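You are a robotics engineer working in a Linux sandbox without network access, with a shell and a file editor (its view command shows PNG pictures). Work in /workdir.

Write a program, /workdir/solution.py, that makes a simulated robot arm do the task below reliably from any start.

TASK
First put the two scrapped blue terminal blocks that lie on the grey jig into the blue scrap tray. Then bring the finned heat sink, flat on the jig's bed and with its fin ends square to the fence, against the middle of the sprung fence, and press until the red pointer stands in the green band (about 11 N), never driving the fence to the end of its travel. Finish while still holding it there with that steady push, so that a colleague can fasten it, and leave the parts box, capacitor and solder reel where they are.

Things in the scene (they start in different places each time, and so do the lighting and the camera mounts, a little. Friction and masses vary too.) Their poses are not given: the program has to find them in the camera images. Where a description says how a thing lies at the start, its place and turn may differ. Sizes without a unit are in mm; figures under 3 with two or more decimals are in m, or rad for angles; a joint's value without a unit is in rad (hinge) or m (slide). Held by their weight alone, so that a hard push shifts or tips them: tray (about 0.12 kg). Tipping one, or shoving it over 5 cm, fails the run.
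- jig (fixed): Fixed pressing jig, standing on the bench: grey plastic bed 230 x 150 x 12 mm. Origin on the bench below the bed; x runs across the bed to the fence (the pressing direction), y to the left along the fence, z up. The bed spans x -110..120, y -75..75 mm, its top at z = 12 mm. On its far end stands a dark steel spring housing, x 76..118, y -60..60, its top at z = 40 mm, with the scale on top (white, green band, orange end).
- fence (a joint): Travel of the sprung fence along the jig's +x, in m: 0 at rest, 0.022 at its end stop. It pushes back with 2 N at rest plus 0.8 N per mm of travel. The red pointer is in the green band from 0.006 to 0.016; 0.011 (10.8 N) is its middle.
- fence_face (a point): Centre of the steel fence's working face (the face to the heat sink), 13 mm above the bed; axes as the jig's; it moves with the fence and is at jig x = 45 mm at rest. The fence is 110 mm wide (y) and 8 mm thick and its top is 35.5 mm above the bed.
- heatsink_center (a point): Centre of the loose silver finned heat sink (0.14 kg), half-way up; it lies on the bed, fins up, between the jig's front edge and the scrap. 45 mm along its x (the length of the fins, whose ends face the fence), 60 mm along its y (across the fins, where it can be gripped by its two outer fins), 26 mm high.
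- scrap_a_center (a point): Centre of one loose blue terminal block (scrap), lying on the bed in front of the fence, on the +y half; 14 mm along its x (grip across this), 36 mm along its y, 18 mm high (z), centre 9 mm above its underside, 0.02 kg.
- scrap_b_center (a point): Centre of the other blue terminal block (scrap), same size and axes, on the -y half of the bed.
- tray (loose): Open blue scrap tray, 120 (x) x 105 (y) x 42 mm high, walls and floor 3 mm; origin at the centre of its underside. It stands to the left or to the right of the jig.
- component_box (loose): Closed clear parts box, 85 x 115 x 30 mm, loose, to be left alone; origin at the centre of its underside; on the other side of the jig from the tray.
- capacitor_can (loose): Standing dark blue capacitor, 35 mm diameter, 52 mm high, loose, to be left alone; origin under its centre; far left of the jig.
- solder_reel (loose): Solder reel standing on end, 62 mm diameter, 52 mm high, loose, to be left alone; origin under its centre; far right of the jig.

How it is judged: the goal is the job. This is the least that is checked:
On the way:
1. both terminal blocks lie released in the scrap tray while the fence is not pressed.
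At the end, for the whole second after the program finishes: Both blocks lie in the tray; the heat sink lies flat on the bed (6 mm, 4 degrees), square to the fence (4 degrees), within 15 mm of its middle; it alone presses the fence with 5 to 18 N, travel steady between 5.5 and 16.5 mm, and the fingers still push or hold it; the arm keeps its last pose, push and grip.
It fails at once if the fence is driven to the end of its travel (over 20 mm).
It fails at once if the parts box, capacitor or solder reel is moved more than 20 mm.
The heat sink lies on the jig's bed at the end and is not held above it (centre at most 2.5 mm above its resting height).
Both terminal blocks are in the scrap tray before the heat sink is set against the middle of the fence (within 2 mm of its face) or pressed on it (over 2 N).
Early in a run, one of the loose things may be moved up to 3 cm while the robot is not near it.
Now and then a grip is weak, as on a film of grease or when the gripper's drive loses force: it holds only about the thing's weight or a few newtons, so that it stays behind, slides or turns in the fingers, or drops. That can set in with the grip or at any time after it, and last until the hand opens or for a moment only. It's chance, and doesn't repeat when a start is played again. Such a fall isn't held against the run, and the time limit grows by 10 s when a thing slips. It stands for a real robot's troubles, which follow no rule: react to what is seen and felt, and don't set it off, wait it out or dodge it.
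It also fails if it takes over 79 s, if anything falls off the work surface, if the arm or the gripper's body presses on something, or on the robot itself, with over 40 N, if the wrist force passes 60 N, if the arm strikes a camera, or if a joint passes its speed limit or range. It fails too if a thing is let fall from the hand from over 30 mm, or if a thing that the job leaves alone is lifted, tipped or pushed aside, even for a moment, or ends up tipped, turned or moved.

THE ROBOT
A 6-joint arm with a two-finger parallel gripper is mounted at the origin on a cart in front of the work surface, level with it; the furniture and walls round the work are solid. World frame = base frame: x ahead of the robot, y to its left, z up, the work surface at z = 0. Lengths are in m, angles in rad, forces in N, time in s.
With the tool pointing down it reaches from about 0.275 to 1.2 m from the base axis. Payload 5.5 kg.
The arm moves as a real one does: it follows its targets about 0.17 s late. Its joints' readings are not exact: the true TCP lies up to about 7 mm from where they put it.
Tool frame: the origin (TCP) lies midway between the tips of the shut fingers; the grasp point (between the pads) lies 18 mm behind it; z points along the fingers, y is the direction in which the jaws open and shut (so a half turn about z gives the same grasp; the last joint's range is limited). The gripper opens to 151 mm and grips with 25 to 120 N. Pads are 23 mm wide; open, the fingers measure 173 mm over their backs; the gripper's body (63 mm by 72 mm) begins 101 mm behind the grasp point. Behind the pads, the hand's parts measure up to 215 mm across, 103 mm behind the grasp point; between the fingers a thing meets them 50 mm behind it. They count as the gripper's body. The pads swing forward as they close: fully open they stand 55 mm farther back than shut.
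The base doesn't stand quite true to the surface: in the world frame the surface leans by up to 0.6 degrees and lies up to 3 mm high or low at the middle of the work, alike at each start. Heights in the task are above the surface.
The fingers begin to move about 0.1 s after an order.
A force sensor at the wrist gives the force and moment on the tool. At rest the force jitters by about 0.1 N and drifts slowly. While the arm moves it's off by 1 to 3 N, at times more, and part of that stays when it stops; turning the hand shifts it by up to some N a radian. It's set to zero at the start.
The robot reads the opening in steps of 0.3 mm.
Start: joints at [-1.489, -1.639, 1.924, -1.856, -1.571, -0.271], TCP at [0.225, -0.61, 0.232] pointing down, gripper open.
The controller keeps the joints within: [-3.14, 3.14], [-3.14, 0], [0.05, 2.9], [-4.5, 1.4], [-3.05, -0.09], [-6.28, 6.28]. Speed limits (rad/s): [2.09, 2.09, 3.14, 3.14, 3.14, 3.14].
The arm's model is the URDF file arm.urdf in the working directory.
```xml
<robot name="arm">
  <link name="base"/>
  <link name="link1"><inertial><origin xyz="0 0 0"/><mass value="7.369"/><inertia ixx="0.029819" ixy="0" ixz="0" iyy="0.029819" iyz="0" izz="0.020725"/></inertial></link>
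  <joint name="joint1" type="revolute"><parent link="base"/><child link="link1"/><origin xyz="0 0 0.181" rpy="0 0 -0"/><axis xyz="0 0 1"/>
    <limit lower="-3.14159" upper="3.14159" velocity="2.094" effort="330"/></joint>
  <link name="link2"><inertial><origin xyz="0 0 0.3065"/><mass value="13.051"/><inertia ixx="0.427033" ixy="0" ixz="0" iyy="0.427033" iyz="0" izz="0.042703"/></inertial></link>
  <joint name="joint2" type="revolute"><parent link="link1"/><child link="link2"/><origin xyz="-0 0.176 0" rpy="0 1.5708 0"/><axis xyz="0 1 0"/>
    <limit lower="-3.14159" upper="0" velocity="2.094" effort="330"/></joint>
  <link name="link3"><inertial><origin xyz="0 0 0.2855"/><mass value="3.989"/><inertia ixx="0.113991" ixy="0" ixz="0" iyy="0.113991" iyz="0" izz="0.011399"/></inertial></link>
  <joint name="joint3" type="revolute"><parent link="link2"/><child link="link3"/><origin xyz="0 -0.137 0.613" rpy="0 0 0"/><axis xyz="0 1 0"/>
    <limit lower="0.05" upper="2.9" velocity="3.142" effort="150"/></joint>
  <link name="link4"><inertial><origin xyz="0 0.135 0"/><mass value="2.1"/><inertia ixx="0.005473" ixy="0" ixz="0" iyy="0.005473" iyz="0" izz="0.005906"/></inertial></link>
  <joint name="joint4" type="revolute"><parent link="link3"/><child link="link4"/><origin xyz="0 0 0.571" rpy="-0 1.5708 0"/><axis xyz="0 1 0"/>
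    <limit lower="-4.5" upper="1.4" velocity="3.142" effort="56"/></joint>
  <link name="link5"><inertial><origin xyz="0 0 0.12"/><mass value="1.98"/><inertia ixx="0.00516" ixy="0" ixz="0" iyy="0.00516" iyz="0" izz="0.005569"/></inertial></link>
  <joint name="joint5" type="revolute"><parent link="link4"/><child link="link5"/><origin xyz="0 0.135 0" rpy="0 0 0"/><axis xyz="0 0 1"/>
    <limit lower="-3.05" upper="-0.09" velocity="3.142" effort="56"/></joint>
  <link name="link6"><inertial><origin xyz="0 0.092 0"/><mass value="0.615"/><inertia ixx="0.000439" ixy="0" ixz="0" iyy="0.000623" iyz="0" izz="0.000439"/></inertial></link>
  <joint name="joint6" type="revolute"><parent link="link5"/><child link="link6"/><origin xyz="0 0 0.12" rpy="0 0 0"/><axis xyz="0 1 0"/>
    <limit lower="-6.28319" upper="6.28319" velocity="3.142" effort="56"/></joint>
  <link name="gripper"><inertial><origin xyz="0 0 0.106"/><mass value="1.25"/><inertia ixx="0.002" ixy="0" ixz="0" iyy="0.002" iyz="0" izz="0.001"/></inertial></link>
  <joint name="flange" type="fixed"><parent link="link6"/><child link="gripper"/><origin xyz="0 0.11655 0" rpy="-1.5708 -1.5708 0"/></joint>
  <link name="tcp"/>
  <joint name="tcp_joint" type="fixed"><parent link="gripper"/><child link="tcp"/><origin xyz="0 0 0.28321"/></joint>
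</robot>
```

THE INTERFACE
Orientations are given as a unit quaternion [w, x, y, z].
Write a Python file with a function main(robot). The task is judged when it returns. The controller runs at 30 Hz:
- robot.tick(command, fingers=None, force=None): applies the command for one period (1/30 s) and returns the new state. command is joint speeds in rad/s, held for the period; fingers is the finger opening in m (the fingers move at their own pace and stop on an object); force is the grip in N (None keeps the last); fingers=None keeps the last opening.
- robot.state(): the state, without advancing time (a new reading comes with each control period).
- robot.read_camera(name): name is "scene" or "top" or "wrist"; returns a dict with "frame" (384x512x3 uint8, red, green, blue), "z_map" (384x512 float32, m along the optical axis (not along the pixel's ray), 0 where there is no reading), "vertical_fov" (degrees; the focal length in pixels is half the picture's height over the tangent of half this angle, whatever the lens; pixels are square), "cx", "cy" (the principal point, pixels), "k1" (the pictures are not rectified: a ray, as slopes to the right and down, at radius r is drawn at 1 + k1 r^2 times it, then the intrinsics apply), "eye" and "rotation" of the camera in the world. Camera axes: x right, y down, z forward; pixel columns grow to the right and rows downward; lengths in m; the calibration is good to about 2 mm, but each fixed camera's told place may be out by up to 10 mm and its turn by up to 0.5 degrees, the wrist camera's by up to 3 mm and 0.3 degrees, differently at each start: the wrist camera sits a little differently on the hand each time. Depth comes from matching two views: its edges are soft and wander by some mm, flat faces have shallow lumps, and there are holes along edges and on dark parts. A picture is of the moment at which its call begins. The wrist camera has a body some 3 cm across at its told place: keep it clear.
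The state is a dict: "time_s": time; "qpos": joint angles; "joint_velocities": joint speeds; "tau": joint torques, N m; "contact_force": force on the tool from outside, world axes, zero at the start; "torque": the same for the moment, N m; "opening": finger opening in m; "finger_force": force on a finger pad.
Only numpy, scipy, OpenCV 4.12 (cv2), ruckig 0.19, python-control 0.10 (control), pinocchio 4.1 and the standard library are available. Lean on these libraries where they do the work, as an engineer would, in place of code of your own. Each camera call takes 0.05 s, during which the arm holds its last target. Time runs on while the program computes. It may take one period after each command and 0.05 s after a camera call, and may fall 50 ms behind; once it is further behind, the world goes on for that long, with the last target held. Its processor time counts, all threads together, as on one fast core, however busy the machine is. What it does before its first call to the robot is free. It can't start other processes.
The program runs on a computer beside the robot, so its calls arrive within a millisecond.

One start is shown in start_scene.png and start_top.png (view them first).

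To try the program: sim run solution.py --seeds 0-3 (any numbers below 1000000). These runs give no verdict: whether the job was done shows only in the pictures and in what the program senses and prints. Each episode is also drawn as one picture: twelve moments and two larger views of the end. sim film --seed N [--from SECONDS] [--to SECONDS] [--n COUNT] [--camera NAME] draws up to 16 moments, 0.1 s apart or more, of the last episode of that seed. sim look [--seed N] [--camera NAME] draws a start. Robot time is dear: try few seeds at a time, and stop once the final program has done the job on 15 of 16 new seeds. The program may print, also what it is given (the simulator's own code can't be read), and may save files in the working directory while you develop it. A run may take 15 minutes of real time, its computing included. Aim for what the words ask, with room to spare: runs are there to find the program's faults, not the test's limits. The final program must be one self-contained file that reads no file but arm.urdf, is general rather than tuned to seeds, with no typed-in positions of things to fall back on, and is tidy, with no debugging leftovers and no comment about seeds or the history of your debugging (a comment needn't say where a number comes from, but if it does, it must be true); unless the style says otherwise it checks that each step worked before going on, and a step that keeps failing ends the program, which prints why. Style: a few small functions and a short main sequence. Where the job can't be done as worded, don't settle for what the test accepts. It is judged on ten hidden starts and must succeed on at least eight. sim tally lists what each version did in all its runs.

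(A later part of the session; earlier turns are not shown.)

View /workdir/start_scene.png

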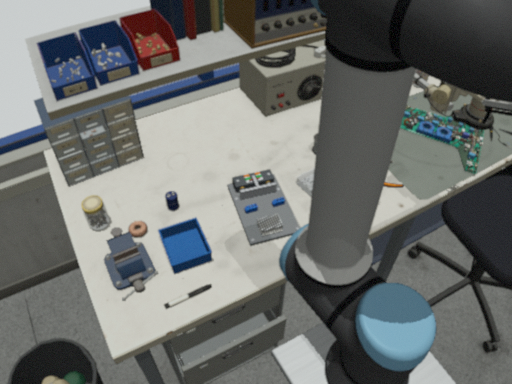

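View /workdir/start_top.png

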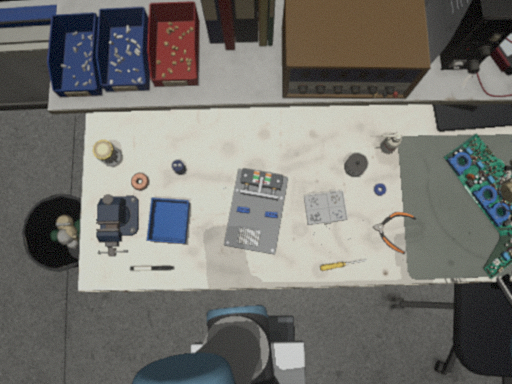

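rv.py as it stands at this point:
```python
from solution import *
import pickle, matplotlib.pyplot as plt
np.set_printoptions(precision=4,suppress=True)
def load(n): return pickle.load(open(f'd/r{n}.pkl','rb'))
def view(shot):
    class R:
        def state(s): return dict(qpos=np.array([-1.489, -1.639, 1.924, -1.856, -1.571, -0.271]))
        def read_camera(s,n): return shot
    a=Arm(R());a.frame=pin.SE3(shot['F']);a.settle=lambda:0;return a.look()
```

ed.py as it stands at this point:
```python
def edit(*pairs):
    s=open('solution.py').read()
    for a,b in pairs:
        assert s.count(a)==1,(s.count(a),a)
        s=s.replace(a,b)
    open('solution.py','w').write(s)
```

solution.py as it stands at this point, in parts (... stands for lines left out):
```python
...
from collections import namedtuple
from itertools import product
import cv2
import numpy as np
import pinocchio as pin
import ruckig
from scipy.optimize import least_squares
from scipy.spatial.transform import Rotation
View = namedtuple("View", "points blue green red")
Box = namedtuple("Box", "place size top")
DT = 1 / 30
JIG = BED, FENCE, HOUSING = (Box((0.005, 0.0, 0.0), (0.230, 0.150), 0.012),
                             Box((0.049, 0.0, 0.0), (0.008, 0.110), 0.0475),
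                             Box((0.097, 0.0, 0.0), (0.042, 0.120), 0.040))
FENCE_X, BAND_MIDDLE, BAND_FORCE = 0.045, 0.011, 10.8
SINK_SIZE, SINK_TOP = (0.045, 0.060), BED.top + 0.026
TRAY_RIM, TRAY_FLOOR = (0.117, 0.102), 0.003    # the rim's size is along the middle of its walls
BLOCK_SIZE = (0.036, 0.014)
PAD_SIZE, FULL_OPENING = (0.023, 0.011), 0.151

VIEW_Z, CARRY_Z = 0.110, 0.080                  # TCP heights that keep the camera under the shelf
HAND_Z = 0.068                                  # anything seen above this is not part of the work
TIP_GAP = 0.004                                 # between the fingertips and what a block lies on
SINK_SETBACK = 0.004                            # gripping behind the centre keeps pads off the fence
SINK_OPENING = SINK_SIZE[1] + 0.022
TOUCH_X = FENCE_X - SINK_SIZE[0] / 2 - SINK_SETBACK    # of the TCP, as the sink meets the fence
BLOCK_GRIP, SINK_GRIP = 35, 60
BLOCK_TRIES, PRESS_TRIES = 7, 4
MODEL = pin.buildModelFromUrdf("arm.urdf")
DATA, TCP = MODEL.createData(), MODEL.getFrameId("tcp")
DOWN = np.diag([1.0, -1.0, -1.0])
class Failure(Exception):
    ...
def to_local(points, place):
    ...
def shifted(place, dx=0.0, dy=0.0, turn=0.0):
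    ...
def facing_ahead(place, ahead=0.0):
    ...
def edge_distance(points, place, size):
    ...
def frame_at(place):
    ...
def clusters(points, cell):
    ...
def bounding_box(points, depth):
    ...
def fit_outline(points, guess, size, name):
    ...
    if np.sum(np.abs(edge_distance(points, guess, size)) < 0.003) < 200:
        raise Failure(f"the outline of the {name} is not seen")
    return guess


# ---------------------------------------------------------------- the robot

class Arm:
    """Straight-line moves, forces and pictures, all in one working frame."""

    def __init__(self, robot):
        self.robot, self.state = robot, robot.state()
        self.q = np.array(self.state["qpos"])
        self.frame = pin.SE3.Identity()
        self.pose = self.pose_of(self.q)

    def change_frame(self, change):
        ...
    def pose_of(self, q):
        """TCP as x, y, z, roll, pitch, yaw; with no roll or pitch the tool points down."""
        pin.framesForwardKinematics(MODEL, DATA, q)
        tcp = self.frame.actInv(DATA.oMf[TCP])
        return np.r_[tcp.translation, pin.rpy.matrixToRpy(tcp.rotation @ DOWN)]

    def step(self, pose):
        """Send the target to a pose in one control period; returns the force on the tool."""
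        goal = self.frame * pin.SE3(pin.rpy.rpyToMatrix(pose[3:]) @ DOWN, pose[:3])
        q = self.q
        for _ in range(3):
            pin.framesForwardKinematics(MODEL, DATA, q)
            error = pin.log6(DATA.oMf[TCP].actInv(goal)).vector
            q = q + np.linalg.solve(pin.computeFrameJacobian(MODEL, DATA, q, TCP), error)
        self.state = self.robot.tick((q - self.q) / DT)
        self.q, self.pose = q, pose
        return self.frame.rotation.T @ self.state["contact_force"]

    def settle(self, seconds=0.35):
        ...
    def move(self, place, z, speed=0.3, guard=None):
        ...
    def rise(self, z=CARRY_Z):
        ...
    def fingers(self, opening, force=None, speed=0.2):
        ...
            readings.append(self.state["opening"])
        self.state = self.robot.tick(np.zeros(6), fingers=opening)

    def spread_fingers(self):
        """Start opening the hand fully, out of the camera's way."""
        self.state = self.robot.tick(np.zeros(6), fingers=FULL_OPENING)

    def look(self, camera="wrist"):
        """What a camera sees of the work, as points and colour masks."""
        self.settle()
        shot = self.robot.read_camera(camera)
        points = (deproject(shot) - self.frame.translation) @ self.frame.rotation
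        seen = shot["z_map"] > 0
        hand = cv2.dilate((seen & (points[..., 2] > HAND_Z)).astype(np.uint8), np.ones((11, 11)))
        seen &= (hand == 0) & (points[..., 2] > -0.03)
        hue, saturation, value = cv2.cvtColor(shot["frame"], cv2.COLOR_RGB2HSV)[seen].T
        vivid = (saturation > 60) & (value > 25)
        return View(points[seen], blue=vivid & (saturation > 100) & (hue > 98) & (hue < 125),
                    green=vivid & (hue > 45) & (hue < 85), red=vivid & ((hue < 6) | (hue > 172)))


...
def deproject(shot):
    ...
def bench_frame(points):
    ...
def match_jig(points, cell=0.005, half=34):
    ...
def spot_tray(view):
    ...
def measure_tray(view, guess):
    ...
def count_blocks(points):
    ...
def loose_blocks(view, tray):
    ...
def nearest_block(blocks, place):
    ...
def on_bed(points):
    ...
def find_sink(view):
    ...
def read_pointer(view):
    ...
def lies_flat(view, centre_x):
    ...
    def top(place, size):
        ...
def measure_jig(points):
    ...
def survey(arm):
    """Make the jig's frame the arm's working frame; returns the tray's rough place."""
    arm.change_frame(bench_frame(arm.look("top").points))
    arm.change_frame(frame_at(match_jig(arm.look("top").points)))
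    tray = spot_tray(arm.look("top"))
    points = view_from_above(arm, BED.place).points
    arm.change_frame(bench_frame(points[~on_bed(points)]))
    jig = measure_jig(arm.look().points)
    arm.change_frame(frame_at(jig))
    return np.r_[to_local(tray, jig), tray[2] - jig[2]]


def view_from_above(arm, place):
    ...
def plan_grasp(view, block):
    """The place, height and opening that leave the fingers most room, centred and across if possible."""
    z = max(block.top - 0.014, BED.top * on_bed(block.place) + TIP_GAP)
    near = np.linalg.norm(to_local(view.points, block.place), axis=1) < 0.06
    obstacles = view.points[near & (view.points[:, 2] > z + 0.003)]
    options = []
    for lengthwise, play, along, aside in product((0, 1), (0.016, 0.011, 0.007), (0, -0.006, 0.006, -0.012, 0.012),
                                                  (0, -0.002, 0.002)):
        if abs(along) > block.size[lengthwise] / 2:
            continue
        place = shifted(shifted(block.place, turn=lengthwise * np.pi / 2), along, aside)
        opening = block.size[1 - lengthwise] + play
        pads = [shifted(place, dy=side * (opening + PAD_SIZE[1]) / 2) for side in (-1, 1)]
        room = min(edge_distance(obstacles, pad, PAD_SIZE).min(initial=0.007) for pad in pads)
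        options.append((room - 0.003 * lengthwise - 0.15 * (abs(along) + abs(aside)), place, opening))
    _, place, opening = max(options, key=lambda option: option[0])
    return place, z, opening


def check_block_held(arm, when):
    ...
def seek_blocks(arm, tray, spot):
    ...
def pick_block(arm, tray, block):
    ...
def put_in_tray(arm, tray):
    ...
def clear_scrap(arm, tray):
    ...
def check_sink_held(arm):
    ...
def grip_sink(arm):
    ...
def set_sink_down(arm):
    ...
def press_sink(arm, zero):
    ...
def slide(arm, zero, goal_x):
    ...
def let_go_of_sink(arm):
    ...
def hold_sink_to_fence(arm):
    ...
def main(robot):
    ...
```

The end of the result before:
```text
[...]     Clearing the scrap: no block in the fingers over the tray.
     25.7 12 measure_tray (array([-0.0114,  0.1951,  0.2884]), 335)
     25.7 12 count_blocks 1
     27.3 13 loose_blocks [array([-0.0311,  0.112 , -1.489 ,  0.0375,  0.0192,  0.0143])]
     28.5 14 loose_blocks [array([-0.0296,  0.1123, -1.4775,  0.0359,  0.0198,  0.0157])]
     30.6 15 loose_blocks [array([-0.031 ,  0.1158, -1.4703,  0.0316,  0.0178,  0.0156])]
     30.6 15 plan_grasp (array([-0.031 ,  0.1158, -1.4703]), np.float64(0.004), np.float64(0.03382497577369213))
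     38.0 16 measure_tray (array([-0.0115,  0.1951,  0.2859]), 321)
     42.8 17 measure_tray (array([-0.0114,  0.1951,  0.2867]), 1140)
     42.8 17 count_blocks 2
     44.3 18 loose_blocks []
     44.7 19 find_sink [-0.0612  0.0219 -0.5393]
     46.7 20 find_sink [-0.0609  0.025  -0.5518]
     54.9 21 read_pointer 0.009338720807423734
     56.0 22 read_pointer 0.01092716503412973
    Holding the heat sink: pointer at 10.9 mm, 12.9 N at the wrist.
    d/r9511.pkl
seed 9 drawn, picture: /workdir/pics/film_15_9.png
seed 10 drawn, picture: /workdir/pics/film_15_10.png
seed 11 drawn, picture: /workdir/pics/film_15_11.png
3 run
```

```bash
cd /workdir; cat > cal.py <<'E'
from rv import *
import glob
E=np.array([.08020595,.0051886,-.22310267]);RC=np.array([[1.46154313e-03,-9.54076087e-01,-2.99559439e-01],[9.99998506e-01,1.44249008e-03,2.84737006e-04],[1.60450881e-04,-2.99559655e-01,9.54077558e-01]])
for n in '3964 4338 8294 1506 5287 3467 9511'.split():
    S=load(n)['shots'];out=[]
    for s in S[3:6]:
        Rw=Rotation.from_quat(np.roll(s['rotation'],-1)).as_matrix()
        P=((deproject(s)-s['eye'])@Rw@RC.T+E)[s['z_map']>0]
        Q=P[(abs(P[:,0])<.007)&(abs(P[:,2]+.073)<.012)&(abs(abs(P[:,1])-.0755)<.008)]
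        l,r=np.median(Q[Q[:,1]<0,1]),np.median(Q[Q[:,1]>0,1]);out.append((l+r)*500)
    tray=np.array([0,.5,0]);A=[];B=[]
    for i in range(5,len(S)-1):
        def yaw(s):
            M=s['F'][:3,:3].T@Rotation.from_quat(np.roll(s['rotation'],-1)).as_matrix()@RC.T;return M[:2,:2]
        a,b=[[x for x in loose_blocks(view(s),tray) if on_bed(x.place) and .033<x.size[0]<.04] for s in S[i:i+2]]
        if abs(yaw(S[i])[0,1])<.01 and abs(yaw(S[i+1])[0,1])>.6:
          for x in a:
            for y in b:
                d=y.place[:2]-x.place[:2]
                if np.hypot(*d)<.012:A.append(yaw(S[i+1])-yaw(S[i]));B.append(d)
    print(n,np.round(out,2),(Q[:,1]<0).sum(),(Q[:,1]>0).sum(),'from views',np.linalg.lstsq(np.vstack(A),np.hstack(B))[0]*1e3)
E
python3 cal.py
```

```text
3964 [2.43 2.39 2.35] 205 254 from views [1.7136 2.9406]
4338 [2.5  2.46 2.42] 426 353 from views [-0.8766  2.2996]
8294 [0.93 0.81 0.89] 425 352 from views [-0.8195  1.2715]
1506 [0.62 0.54 0.58] 499 396 from views [-1.1342  1.1747]
5287 [2.79 2.89 2.89] 453 403 from views [0.4228 3.2224]
3467 [-0.31 -0.32 -0.41] 460 348 from views [-1.1111 -0.2905]
9511 [2.53 2.43 2.47] 450 449 from views [-2.9863  3.6719]
```

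```bash
cd /workdir; python3 - <<'E'
from ed import edit
edit(('''class Arm:
''','''def tool_frame(q):
    pin.framesForwardKinematics(MODEL, DATA, q)
    return DATA.oMf[TCP].copy()


class Arm:
'''),
('''        pin.framesForwardKinematics(MODEL, DATA, q)
        tcp = self.frame.actInv(DATA.oMf[TCP])''','''        tcp = self.frame.actInv(tool_frame(q))'''),
('''            pin.framesForwardKinematics(MODEL, DATA, q)
            error = pin.log6(DATA.oMf[TCP].actInv''','''            error = pin.log6(tool_frame(q).actInv'''),
('''        self.frame = pin.SE3.Identity()
''','''        self.frame, self.camera_error = pin.SE3.Identity(), 0.0
'''),
('''    def look(self, camera="wrist"):''','''    def calibrate_camera(self):
        """Measure the wrist camera's error along the jaws: the fully open pads should look centred."""
        self.settle()
        tool = tool_frame(self.q)
        x, y, z = ((deproject(self.robot.read_camera("wrist")) - tool.translation) @ tool.rotation).T
        pads = y[(np.abs(x) < 0.007) & (np.abs(np.abs(y) - FULL_OPENING / 2) < 0.008)
                 & (np.abs(z - OPEN_PAD_Z) < 0.012)]
        if min(np.sum(pads < 0), np.sum(pads > 0)) > 30:
            self.camera_error = (np.median(pads[pads < 0]) + np.median(pads[pads > 0])) / 2

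    def look(self, camera="wrist"):'''),
('''        points = (deproject(shot) - self.frame.translation)''','''        error = self.camera_error * tool_frame(self.q).rotation[:, 1] if camera == "wrist" else 0
        points = (deproject(shot) - error - self.frame.translation)'''),
('PAD_SIZE, FULL_OPENING = (0.023, 0.011), 0.151','PAD_SIZE, FULL_OPENING, OPEN_PAD_Z = (0.023, 0.011), 0.151, -0.073'),
('''    jig = measure_jig(arm.look().points)''','''    arm.calibrate_camera()
    jig = measure_jig(arm.look().points)'''),
('''    for lengthwise, play, along, aside in product((0, 1), (0.016, 0.011, 0.007), (0, -0.006, 0.006, -0.012, 0.012),
                                                  (0, -0.002, 0.002)):''','''    for lengthwise, play, along, aside in product(
            (0, 1), (0.016, 0.011, 0.007), (0, -0.006, 0.006, -0.012, 0.012), (0, -0.002, 0.002)):'''))
E
cat solution.py; sim run solution.py --seeds 100-103
```

```text
"""Clear two scrap blocks into the tray, then press the heat sink against the sprung fence.

The top camera finds the jig and the tray roughly; the wrist camera does all fine measuring.
Once the jig is found, every position is in the jig's frame. Units: m, rad, N, s.
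A "place" is (x, y, yaw).
"""
from collections import namedtuple
from itertools import product

import cv2
import numpy as np
import pinocchio as pin
import ruckig
from scipy.optimize import least_squares
from scipy.spatial.transform import Rotation

View = namedtuple("View", "points blue green red")
Box = namedtuple("Box", "place size top")

DT = 1 / 30
JIG = BED, FENCE, HOUSING = (Box((0.005, 0.0, 0.0), (0.230, 0.150), 0.012),
                             Box((0.049, 0.0, 0.0), (0.008, 0.110), 0.0475),
                             Box((0.097, 0.0, 0.0), (0.042, 0.120), 0.040))
FENCE_X, BAND_MIDDLE, BAND_FORCE = 0.045, 0.011, 10.8
SINK_SIZE, SINK_TOP = (0.045, 0.060), BED.top + 0.026
TRAY_RIM, TRAY_FLOOR = (0.117, 0.102), 0.003    # the rim's size is along the middle of its walls
BLOCK_SIZE = (0.036, 0.014)
PAD_SIZE, FULL_OPENING, OPEN_PAD_Z = (0.023, 0.011), 0.151, -0.073

VIEW_Z, CARRY_Z = 0.110, 0.080                  # TCP heights that keep the camera under the shelf
HAND_Z = 0.068                                  # anything seen above this is not part of the work
TIP_GAP = 0.004                                 # between the fingertips and what a block lies on
SINK_SETBACK = 0.004                            # gripping behind the centre keeps pads off the fence
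SINK_OPENING = SINK_SIZE[1] + 0.022
TOUCH_X = FENCE_X - SINK_SIZE[0] / 2 - SINK_SETBACK    # of the TCP, as the sink meets the fence
BLOCK_GRIP, SINK_GRIP = 35, 60
BLOCK_TRIES, PRESS_TRIES = 7, 4

MODEL = pin.buildModelFromUrdf("arm.urdf")
DATA, TCP = MODEL.createData(), MODEL.getFrameId("tcp")
DOWN = np.diag([1.0, -1.0, -1.0])


class Failure(Exception):
    """A step did not work."""


# ---------------------------------------------------------------- geometry

def to_local(points, place):
    c, s = np.cos(place[2]), np.sin(place[2])
    return (np.asarray(points)[..., :2] - place[:2]) @ np.array([[c, -s], [s, c]])


def shifted(place, dx=0.0, dy=0.0, turn=0.0):
    c, s = np.cos(place[2]), np.sin(place[2])
    return np.add(place, [c * dx - s * dy, s * dx + c * dy, turn])


def facing_ahead(place, ahead=0.0):
    """The same place, by half turns brought to a yaw within a quarter turn of `ahead`."""
    return shifted(place, turn=np.pi * round((ahead - place[2]) / np.pi))


def edge_distance(points, place, size):
    """Distance of points from a rectangle's outline, negative inside."""
    d = np.abs(to_local(points, place)) - np.divide(size, 2)
    return np.linalg.norm(np.maximum(d, 0), axis=-1) + np.minimum(d.max(axis=-1), 0)


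def frame_at(place):
    return pin.SE3(pin.rpy.rpyToMatrix(0.0, 0.0, place[2]), np.array([place[0], place[1], 0.0]))


def clusters(points, cell):
    """Groups of points that touch on a horizontal grid, the largest first."""
    if len(points) == 0:
        return []
    index = ((points[:, :2] - points[:, :2].min(axis=0)) / cell).astype(int)
    grid = np.zeros(index.max(axis=0) + 1, np.uint8)
    grid[tuple(index.T)] = 1
    labels = cv2.connectedComponents(grid)[1][tuple(index.T)]
    groups = [points[labels == k] for k in np.flatnonzero(np.bincount(labels) >= 60)]
    return sorted(groups, key=len, reverse=True)


def bounding_box(points, depth):
    """Smallest rectangle round the top `depth` of a thing, with x along its longer side."""
    top = np.percentile(points[:, 2], 90)
    centre, size, angle = cv2.minAreaRect(points[points[:, 2] > top - depth, :2].astype(np.float32))
    yaw = np.radians(angle if size[0] >= size[1] else angle + 90)
    return Box(facing_ahead([*centre, yaw]), np.array([max(size), min(size)]), top)


def fit_outline(points, guess, size, name):
    """Place of a rectangle of known size whose outline runs through the points."""
    for scale in (0.010, 0.002):
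        guess = least_squares(lambda place: edge_distance(points, place, size), guess,
                              loss="cauchy", f_scale=scale, x_scale=(1, 1, 10)).x
    if np.sum(np.abs(edge_distance(points, guess, size)) < 0.003) < 200:
        raise Failure(f"the outline of the {name} is not seen")
    return guess


# ---------------------------------------------------------------- the robot

def tool_frame(q):
    pin.framesForwardKinematics(MODEL, DATA, q)
    return DATA.oMf[TCP].copy()


class Arm:
    """Straight-line moves, forces and pictures, all in one working frame."""

    def __init__(self, robot):
        self.robot, self.state = robot, robot.state()
        self.q = np.array(self.state["qpos"])
        self.frame, self.camera_error = pin.SE3.Identity(), 0.0
        self.pose = self.pose_of(self.q)

    def change_frame(self, change):
        self.frame = self.frame * change
        self.pose = self.pose_of(self.q)

    def pose_of(self, q):
        """TCP as x, y, z, roll, pitch, yaw; with no roll or pitch the tool points down."""
        tcp = self.frame.actInv(tool_frame(q))
        return np.r_[tcp.translation, pin.rpy.matrixToRpy(tcp.rotation @ DOWN)]

    def step(self, pose):
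        """Send the target to a pose in one control period; returns the force on the tool."""
        goal = self.frame * pin.SE3(pin.rpy.rpyToMatrix(pose[3:]) @ DOWN, pose[:3])
        q = self.q
        for _ in range(3):
            error = pin.log6(tool_frame(q).actInv(goal)).vector
            q = q + np.linalg.solve(pin.computeFrameJacobian(MODEL, DATA, q, TCP), error)
        self.state = self.robot.tick((q - self.q) / DT)
        self.q, self.pose = q, pose
        return self.frame.rotation.T @ self.state["contact_force"]

    def settle(self, seconds=0.35):
        """Stand still; returns the force at the end."""
        return np.mean([self.step(self.pose) for _ in range(round(seconds / DT))][-4:], axis=0)

    def move(self, place, z, speed=0.3, guard=None):
        """Move in a line; returns False if stopped by the force changing by over `guard`."""
        rest = self.settle() if guard else None
        plan, path = ruckig.InputParameter(6), ruckig.Trajectory(6)
        plan.current_position = self.pose.round(9).tolist()
        plan.target_position = np.round([place[0], place[1], z, 0, 0, place[2]], 9).tolist()
        plan.max_velocity = [speed] * 3 + [1.4] * 3
        plan.max_acceleration = [1.0] * 3 + [5.0] * 3
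        plan.max_jerk = [8.0] * 3 + [30.0] * 3
        plan.synchronization = ruckig.Synchronization.Phase
        ruckig.Ruckig(6).calculate(plan, path)
        for t in np.arange(DT, path.duration + DT, DT):
            force = self.step(np.array(path.at_time(min(t, path.duration))[0]))
            if guard and np.linalg.norm(force - rest) > guard:
                self.step(self.pose_of(np.array(self.state["qpos"])))
                return False
        return True

    def rise(self, z=CARRY_Z):
        self.move(self.pose[[0, 1, 5]], max(z, self.pose[2]), speed=0.15)

    def fingers(self, opening, force=None, speed=0.2):
        """Bring the fingers to an opening, or onto a thing, and wait until they stand."""
        order, readings = self.state["opening"], []
        while len(readings) < 9 or (np.ptp(readings[-5:]) > 0.0004 and len(readings) < 90):
            order += np.clip(opening - order, -speed * DT, speed * DT)
            self.state = self.robot.tick(np.zeros(6), fingers=order, force=force)
            readings.append(self.state["opening"])
        self.state = self.robot.tick(np.zeros(6), fingers=opening)

    def spread_fingers(self):
        """Start opening the hand fully, out of the camera's way."""
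        self.state = self.robot.tick(np.zeros(6), fingers=FULL_OPENING)

    def calibrate_camera(self):
        """Measure the wrist camera's error along the jaws: the fully open pads should look centred."""
        self.settle()
        tool = tool_frame(self.q)
        x, y, z = ((deproject(self.robot.read_camera("wrist")) - tool.translation) @ tool.rotation).T
        pads = y[(np.abs(x) < 0.007) & (np.abs(np.abs(y) - FULL_OPENING / 2) < 0.008)
                 & (np.abs(z - OPEN_PAD_Z) < 0.012)]
        if min(np.sum(pads < 0), np.sum(pads > 0)) > 30:
            self.camera_error = (np.median(pads[pads < 0]) + np.median(pads[pads > 0])) / 2

    def look(self, camera="wrist"):
        """What a camera sees of the work, as points and colour masks."""
        self.settle()
        shot = self.robot.read_camera(camera)
        error = self.camera_error * tool_frame(self.q).rotation[:, 1] if camera == "wrist" else 0
        points = (deproject(shot) - error - self.frame.translation) @ self.frame.rotation
        seen = shot["z_map"] > 0
        hand = cv2.dilate((seen & (points[..., 2] > HAND_Z)).astype(np.uint8), np.ones((11, 11)))
        seen &= (hand == 0) & (points[..., 2] > -0.03)
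        hue, saturation, value = cv2.cvtColor(shot["frame"], cv2.COLOR_RGB2HSV)[seen].T
        vivid = (saturation > 60) & (value > 25)
        return View(points[seen], blue=vivid & (saturation > 100) & (hue > 98) & (hue < 125),
                    green=vivid & (hue > 45) & (hue < 85), red=vivid & ((hue < 6) | (hue > 172)))


# ---------------------------------------------------------------- seeing

def deproject(shot):
    """The world point of every pixel."""
    depth = shot["z_map"]
    focal = depth.shape[0] / 2 / np.tan(np.radians(shot["vertical_fov"]) / 2)
    rows, columns = np.indices(depth.shape)
    x, y = (columns - shot["cx"]) / focal, (rows - shot["cy"]) / focal
    bend, stretch = shot["k1"] * (x * x + y * y), 1.0
    for _ in range(5):
        stretch = 1 + bend / stretch ** 2
    rays = np.dstack([x / stretch, y / stretch, np.ones_like(x)])
    turn = Rotation.from_quat(np.roll(shot["rotation"], -1)).as_matrix()
    return (rays * depth[..., None]) @ turn.T + shot["eye"]


def bench_frame(points):
    """The small change of frame that puts the bench top at z = 0."""
    points = points[::7]
    terms = np.c_[points[:, :2], np.ones(len(points))]
    plane = np.array([0, 0, np.median(points[:, 2])])
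    for band in (0.012, 0.006, 0.004, 0.002):
        near = np.abs(points[:, 2] - terms @ plane) < band
        plane = np.linalg.lstsq(terms[near], points[near, 2], rcond=None)[0]
    return pin.SE3(pin.rpy.rpyToMatrix(plane[1], -plane[0], 0.0), np.array([0, 0, plane[2]]))


def match_jig(points, cell=0.005, half=34):
    """Rough place of the jig: where its relief best fits a height map of the bench."""
    corner = points[:, :2].min(axis=0) - half * cell
    index = np.rint((points[:, :2] - corner) / cell).astype(int)
    heights = np.zeros(index.max(axis=0) + half, np.float32)
    heights[tuple(index.T)] = points[:, 2].clip(0, HOUSING.top)
    grid = (np.dstack(np.indices((2 * half + 1,) * 2)) - half) * cell
    matches = []
    for yaw in np.radians(np.arange(-90, 91, 4)):
        local = to_local(grid, (0, 0, yaw))
        relief = np.max([top * (edge_distance(local, place, size) < 0) for place, size, top in JIG], axis=0)
        nearby = np.float32(edge_distance(local, BED.place, BED.size) < 0.02)
        scores = cv2.matchTemplate(np.tanh(heights / 0.02), np.tanh(relief / 0.02, dtype=np.float32),
                                   cv2.TM_SQDIFF, mask=nearby)
        best = np.array(np.unravel_index(scores.argmin(), scores.shape))
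        matches.append((scores.min(), *(corner + (best + half) * cell), yaw))
    return np.array(min(matches)[1:])


def spot_tray(view):
    """Rough place of the tray: the largest blue thing of about its size."""
    for group in clusters(view.points[view.blue], 0.005):
        box = bounding_box(group, depth=HAND_Z)
        if np.abs(box.size - TRAY_RIM).max() < 0.045:
            return box.place
    raise Failure("the tray is not seen")


def measure_tray(view, guess):
    """The tray's place, and the points of whatever lies in it."""
    points, z = view.points, view.points[:, 2]
    rim = points[view.blue & (z > 0.028) & (edge_distance(points, guess, TRAY_RIM) < 0.05)]
    fits = [fit_outline(rim, shifted(guess, turn=turn), TRAY_RIM, "tray") for turn in (0, np.pi / 2)]
    tray = facing_ahead(min(fits, key=lambda fit: np.median(np.abs(edge_distance(rim, fit, TRAY_RIM)))))
    return tray, points[(z > TRAY_FLOOR + 0.009) & (edge_distance(points, tray, TRAY_RIM) < -0.007)]


def count_blocks(points):
    areas = [np.prod(bounding_box(group, HAND_Z).size) for group in clusters(points, 0.002)]
    return sum(np.digitize(area / np.prod(BLOCK_SIZE), [0.3, 1.9]) for area in areas)


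def loose_blocks(view, tray):
    """Block-sized blue things on the jig or on the way from it to the tray."""
    points = view.points[view.blue]
    points = points[(points[:, 2] > 0.007) & (edge_distance(points, tray, TRAY_RIM) > 0.005)]
    boxes = [bounding_box(group, depth=0.008) for group in clusters(points, 0.0015)]
    way = (tray[0] / 2, tray[1] / 2, np.arctan2(tray[1], tray[0])), (np.hypot(*tray[:2]), 0.24)
    return [box for box in boxes if 0.009 < box.size[1] and (
        on_bed(box.place) or (edge_distance(box.place, *way) < 0 and all(box.size < (0.045, 0.025))))]


def nearest_block(blocks, place):
    if not blocks:
        raise Failure("a block is seen neither in the tray nor outside it")
    return min(blocks, key=lambda box: np.hypot(*to_local(box.place, place)))


def on_bed(points):
    return edge_distance(points, BED.place, BED.size) < 0.005


def find_sink(view):
    """The heat sink's place, with x along its fins."""
    points = view.points[~view.blue]
    raised = (points[:, 2] > BED.top + 0.012) & (points[:, 0] < FENCE_X - 0.005)
    for group in clusters(points[raised & (edge_distance(points, BED.place, BED.size) < 0.03)], 0.007):
        box = bounding_box(group, depth=0.010)
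        if on_bed(box.place) and np.abs(box.size[::-1] - SINK_SIZE).max() < 0.012:
            return facing_ahead(shifted(box.place, turn=np.pi / 2))
    raise Failure("the heat sink is not seen on the bed")


def read_pointer(view):
    """The fence's travel, from where the red pointer stands against the green band."""
    scale = edge_distance(view.points, HOUSING.place, HOUSING.size) < 0
    red, green = view.points[view.red & scale, 0], view.points[view.green & scale, 0]
    if min(len(red), len(green)) < 15:
        raise Failure("the scale cannot be read")
    return BAND_MIDDLE + np.median(red) - np.percentile(green, [5, 95]).mean()


def lies_flat(view, centre_x):
    """Whether the held sink's fin tops are at resting height at both ends, judged against the housing."""
    def top(place, size):
        z = view.points[edge_distance(view.points, place, size) < 0, 2]
        return np.percentile(z, 95) if len(z) else np.nan

    resting = top(shifted(HOUSING.place, dy=0.04), (0.025, 0.025)) - HOUSING.top + SINK_TOP
    rear, front = (top((centre_x + dx, 0, 0), (0.010, 0.044)) - resting for dx in (-0.011, 0.011))
    return abs(front - rear) < 0.0012 and max(front, rear) < -0.0015    # thin fins read 3 mm low


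def measure_jig(points):
    """The jig's place in its rough frame: from the bed's outline, and along x from the fence."""
    halfway_up = np.abs(points[:, 2] - BED.top / 2) < 0.003
    edge = points[halfway_up & (np.abs(edge_distance(points, BED.place, BED.size)) < 0.03)]
    jig = shifted(fit_outline(edge, BED.place, BED.size, "jig"), -BED.place[0])
    high = to_local(points[points[:, 2] > FENCE.top - 0.004], jig)
    fence = high[edge_distance(high, FENCE.place, FENCE.size) < 0.006]
    if len(fence) < 100:
        raise Failure("the fence is not seen on the jig")
    return shifted(jig, np.median(fence[:, 0]) - FENCE.place[0])


def survey(arm):
    """Make the jig's frame the arm's working frame; returns the tray's rough place."""
    arm.change_frame(bench_frame(arm.look("top").points))
    arm.change_frame(frame_at(match_jig(arm.look("top").points)))
    tray = spot_tray(arm.look("top"))
    points = view_from_above(arm, BED.place).points
    arm.change_frame(bench_frame(points[~on_bed(points)]))
    arm.calibrate_camera()
    jig = measure_jig(arm.look().points)
    arm.change_frame(frame_at(jig))
    return np.r_[to_local(tray, jig), tray[2] - jig[2]]


def view_from_above(arm, place):
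    """Look at a place with the hand drawn back so that the fingers do not hide it."""
    arm.move(shifted(place, -0.045), VIEW_Z)
    return arm.look()


# ---------------------------------------------------------------- clearing the scrap

def plan_grasp(view, block):
    """The place, height and opening that leave the fingers most room, centred and across if possible."""
    z = max(block.top - 0.014, BED.top * on_bed(block.place) + TIP_GAP)
    near = np.linalg.norm(to_local(view.points, block.place), axis=1) < 0.06
    obstacles = view.points[near & (view.points[:, 2] > z + 0.003)]
    options = []
    for lengthwise, play, along, aside in product(
            (0, 1), (0.016, 0.011, 0.007), (0, -0.006, 0.006, -0.012, 0.012), (0, -0.002, 0.002)):
        if abs(along) > block.size[lengthwise] / 2:
            continue
        place = shifted(shifted(block.place, turn=lengthwise * np.pi / 2), along, aside)
        opening = block.size[1 - lengthwise] + play
        pads = [shifted(place, dy=side * (opening + PAD_SIZE[1]) / 2) for side in (-1, 1)]
        room = min(edge_distance(obstacles, pad, PAD_SIZE).min(initial=0.007) for pad in pads)
        options.append((room - 0.003 * lengthwise - 0.15 * (abs(along) + abs(aside)), place, opening))
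    _, place, opening = max(options, key=lambda option: option[0])
    return place, z, opening


def check_block_held(arm, when):
    if arm.state["opening"] < BLOCK_SIZE[1] / 2:
        raise Failure(f"no block in the fingers {when}")


def seek_blocks(arm, tray, spot):
    arm.spread_fingers()
    return loose_blocks(view_from_above(arm, spot), tray)


def pick_block(arm, tray, block):
    """Measure a block again from right above it, grip it and lift it."""
    arm.move(block.place, CARRY_Z)
    view = arm.look()
    place, z, opening = plan_grasp(view, nearest_block(loose_blocks(view, tray), block.place))
    place = facing_ahead(place, block.place[2] / 2)
    arm.move(place, CARRY_Z)
    arm.fingers(opening)
    arm.move(place, max(FENCE.top, block.top) + 0.008)
    if not arm.move(place, z, speed=0.04, guard=6):
        raise Failure("the fingers met something beside the block")
    arm.settle(0.15)
    arm.fingers(0.0, BLOCK_GRIP, speed=0.06)
    check_block_held(arm, "after closing")
    arm.rise()
    arm.settle(0.2)
    check_block_held(arm, "after lifting")


def put_in_tray(arm, tray):
    """Lower the held block onto the freest part of the tray's floor and let go."""
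    tray, contents = measure_tray(view_from_above(arm, tray), tray)
    check_block_held(arm, "over the tray")
    opening = arm.state["opening"] + 0.013
    hand = (BLOCK_SIZE[0], opening + 2 * PAD_SIZE[1])
    aside = max(0.0, (TRAY_RIM[1] - hand[1]) / 2 - 0.014)
    spots = [shifted(tray, dx, dy) for dy in (0, -aside, aside) for dx in (0.023, -0.023)]
    spot = max(spots, key=lambda place: edge_distance(contents, place, hand).min(initial=0.006))
    arm.move(spot, CARRY_Z)
    arm.move(spot, TRAY_FLOOR + 0.032)
    arm.move(spot, TRAY_FLOOR + TIP_GAP + 0.002, speed=0.025, guard=4)
    arm.settle(0.15)
    arm.fingers(opening)


def clear_scrap(arm, tray):
    """Carry blocks over, the nearest to the tray first, until two are seen in it and none on the bed."""
    in_tray = 0
    for _ in range(BLOCK_TRIES):
        blocks = [box for box in seek_blocks(arm, tray, BED.place) if on_bed(box.place)]
        if in_tray >= 2 and not blocks:
            return
        try:
            blocks = blocks or seek_blocks(arm, tray, (0.55 * tray[0], 0.55 * tray[1], tray[2]))
            pick_block(arm, tray, nearest_block(blocks, tray))
            put_in_tray(arm, tray)
        except Failure as failure:
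            print(f"Clearing the scrap: {failure}.")
            arm.fingers(min(arm.state["opening"] + 0.008, FULL_OPENING))
        arm.rise()
        tray, contents = measure_tray(view_from_above(arm, tray), tray)
        in_tray = count_blocks(contents)
    raise Failure("the blocks could not be put in the tray")


# ---------------------------------------------------------------- pressing

def check_sink_held(arm):
    if not -0.006 < arm.state["opening"] - SINK_SIZE[1] < 0.001:    # a loaded grip reads some mm narrow
        raise Failure("the heat sink is not square between the fingers")


def grip_sink(arm):
    """Grip the heat sink by its outer fins where it lies."""
    arm.spread_fingers()
    place = find_sink(view_from_above(arm, BED.place))
    arm.move(shifted(place, -0.025), CARRY_Z)
    arm.fingers(SINK_OPENING)
    place = shifted(facing_ahead(find_sink(arm.look()), place[2]), -SINK_SETBACK)
    arm.move(place, SINK_TOP + 0.005)
    if not arm.move(place, BED.top + 0.002, speed=0.04, guard=6):
        raise Failure("the fingers met something beside the heat sink")
    arm.settle(0.15)
    arm.fingers(0.0, SINK_GRIP, speed=0.04)
    check_sink_held(arm)


def set_sink_down(arm):
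    """Stand the held sink on the bed, square before the fence; returns the force read while it hung free."""
    start, rest_z = (TOUCH_X - 0.010, 0, 0), arm.pose[2]
    arm.rise(rest_z + 0.004)
    arm.move(start, rest_z + 0.004, speed=0.12)
    zero = arm.settle()
    check_sink_held(arm)
    if arm.move(start, rest_z - 0.003, speed=0.004, guard=2.5):
        raise Failure("the heat sink was not felt to come down on the bed")
    return zero


def press_sink(arm, zero):
    """Slide the sink on until the pointer is mid-band, and check that it all stays so."""
    slide(arm, zero, TOUCH_X + BAND_MIDDLE - 0.002)
    goal = arm.pose[0] + BAND_MIDDLE - read_pointer(arm.look())
    if goal > TOUCH_X + BAND_MIDDLE + 0.007:
        raise Failure("the heat sink slid back in the fingers")
    slide(arm, zero, goal)
    first_push = (zero - arm.settle(0.5))[0]
    view = arm.look()
    travel, push = read_pointer(view), (zero - arm.settle(0.15))[0]
    check_sink_held(arm)
    if abs(travel - BAND_MIDDLE) > 0.002 or abs(push - BAND_FORCE) > 5 or abs(push - first_push) > 1:
        raise Failure(f"the push did not hold ({travel * 1000:.1f} mm, {push:.1f} N)")
    if not lies_flat(view, FENCE_X + travel - SINK_SIZE[0] / 2):
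        raise Failure("the heat sink does not lie flat on the bed")
    print(f"Holding the heat sink: pointer at {travel * 1000:.1f} mm, {push:.1f} N at the wrist.")


def slide(arm, zero, goal_x):
    """Creep along x, keeping the sink lightly on the bed and the push short of the band's end."""
    force = arm.settle(0.1) - zero
    while abs(goal_x - arm.pose[0]) > 1e-6 and (-force[0] < BAND_FORCE + 4.5 or goal_x < arm.pose[0]):
        pose = arm.pose.copy()
        pose[0] += np.clip(goal_x - pose[0], -0.010 * DT, 0.010 * DT)
        pose[2] += np.clip(force[2] - 2.0, -5, 10) * 0.0001 * DT
        force = arm.step(pose) - zero


def let_go_of_sink(arm):
    """Ease the fence back to rest, leave the sink clear of it on the bed and lift the hand."""
    x, y, z, _, _, yaw = arm.pose
    arm.move((min(x, FENCE_X - SINK_SIZE[0]), y, yaw), z + 0.0005, speed=0.04)
    arm.settle(0.15)
    arm.fingers(SINK_OPENING)
    arm.rise()


def hold_sink_to_fence(arm):
    for _ in range(PRESS_TRIES):
        try:
            grip_sink(arm)
            press_sink(arm, set_sink_down(arm))
            return
        except Failure as failure:
            print(f"Pressing: {failure}.")
            let_go_of_sink(arm)
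    raise Failure("the heat sink could not be held against the fence")


def main(robot):
    arm = Arm(robot)
    try:
        tray = survey(arm)
        clear_scrap(arm, tray)
        hold_sink_to_fence(arm)
    except Failure as failure:
        print(f"Stopped: {failure}.")
seed 100: stopped at 16.01 s: the arm or the gripper's body pressed on something with over 40 N (gripper body/arm wrist3 on shelf_c0) (16.01 s, 0.57 s of it while the program computed)
  peaks (forces smoothed over 0.04 s; joint_speed as a share of its limit): {'wrist_N': 41.48, 'joint_speed': 0.51}
seed 101: ran (47.27 s, 0.62 s of it while the program computed)
  peaks (forces smoothed over 0.04 s; joint_speed as a share of its limit): {'wrist_N': 13.8, 'joint_speed': 0.62}
  printed:
    Holding the heat sink: pointer at 10.6 mm, 12.5 N at the wrist.
seed 102: ran (47.78 s, 0.56 s of it while the program computed)
  peaks (forces smoothed over 0.04 s; joint_speed as a share of its limit): {'wrist_N': 14.26, 'joint_speed': 0.62}
  printed:
    Holding the heat sink: pointer at 10.8 mm, 12.6 N at the wrist.
seed 103: ran (60.09 s, 0.53 s of it while the program computed)
  peaks (forces smoothed over 0.04 s; joint_speed as a share of its limit): {'wrist_N': 14.55, 'joint_speed': 0.55}
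  printed:
    Clearing the scrap: no block in the fingers after lifting.
    Holding the heat sink: pointer at 11.0 mm, 12.7 N at the wrist.
seed 100 drawn, picture: /workdir/pics/film_19_100.png
seed 101 drawn, picture: /workdir/pics/film_19_101.png
seed 102 drawn, picture: /workdir/pics/film_19_102.png
seed 103 drawn, picture: /workdir/pics/film_19_103.png
4 run
```

View /workdir/pics/film_19_100.png

```bash
cd /workdir; for s in $(seq 100 100) $(seq 20 42); do sim look --seed $s --camera top; done | awk '{print $2}' > l.txt; python3 -c "
import cv2,numpy as np
a=[cv2.imread(l.strip())[70:300,90:420] for l in open('l.txt')]
cv2.imwrite('d/m.png',np.vstack([np.hstack(a[i:i+6]) for i in range(0,24,6)]))"; sim film --seed 100 --from 14.5 --to 16.01 --n 4 --camera top
```

View /workdir/d/m.png

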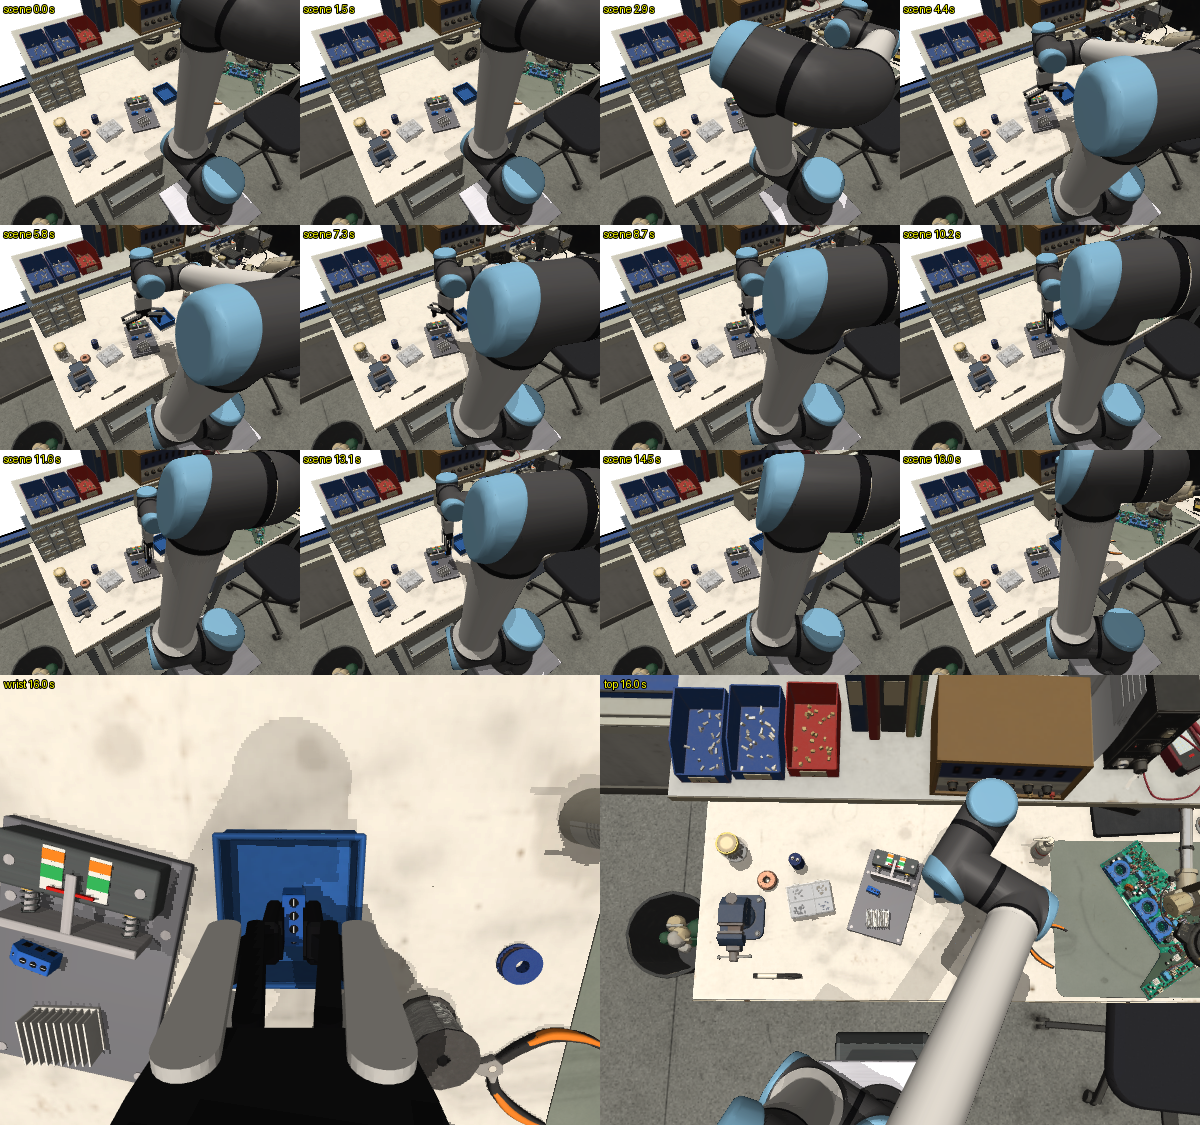

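```text
picture: /workdir/pics/part_0_100.png
```

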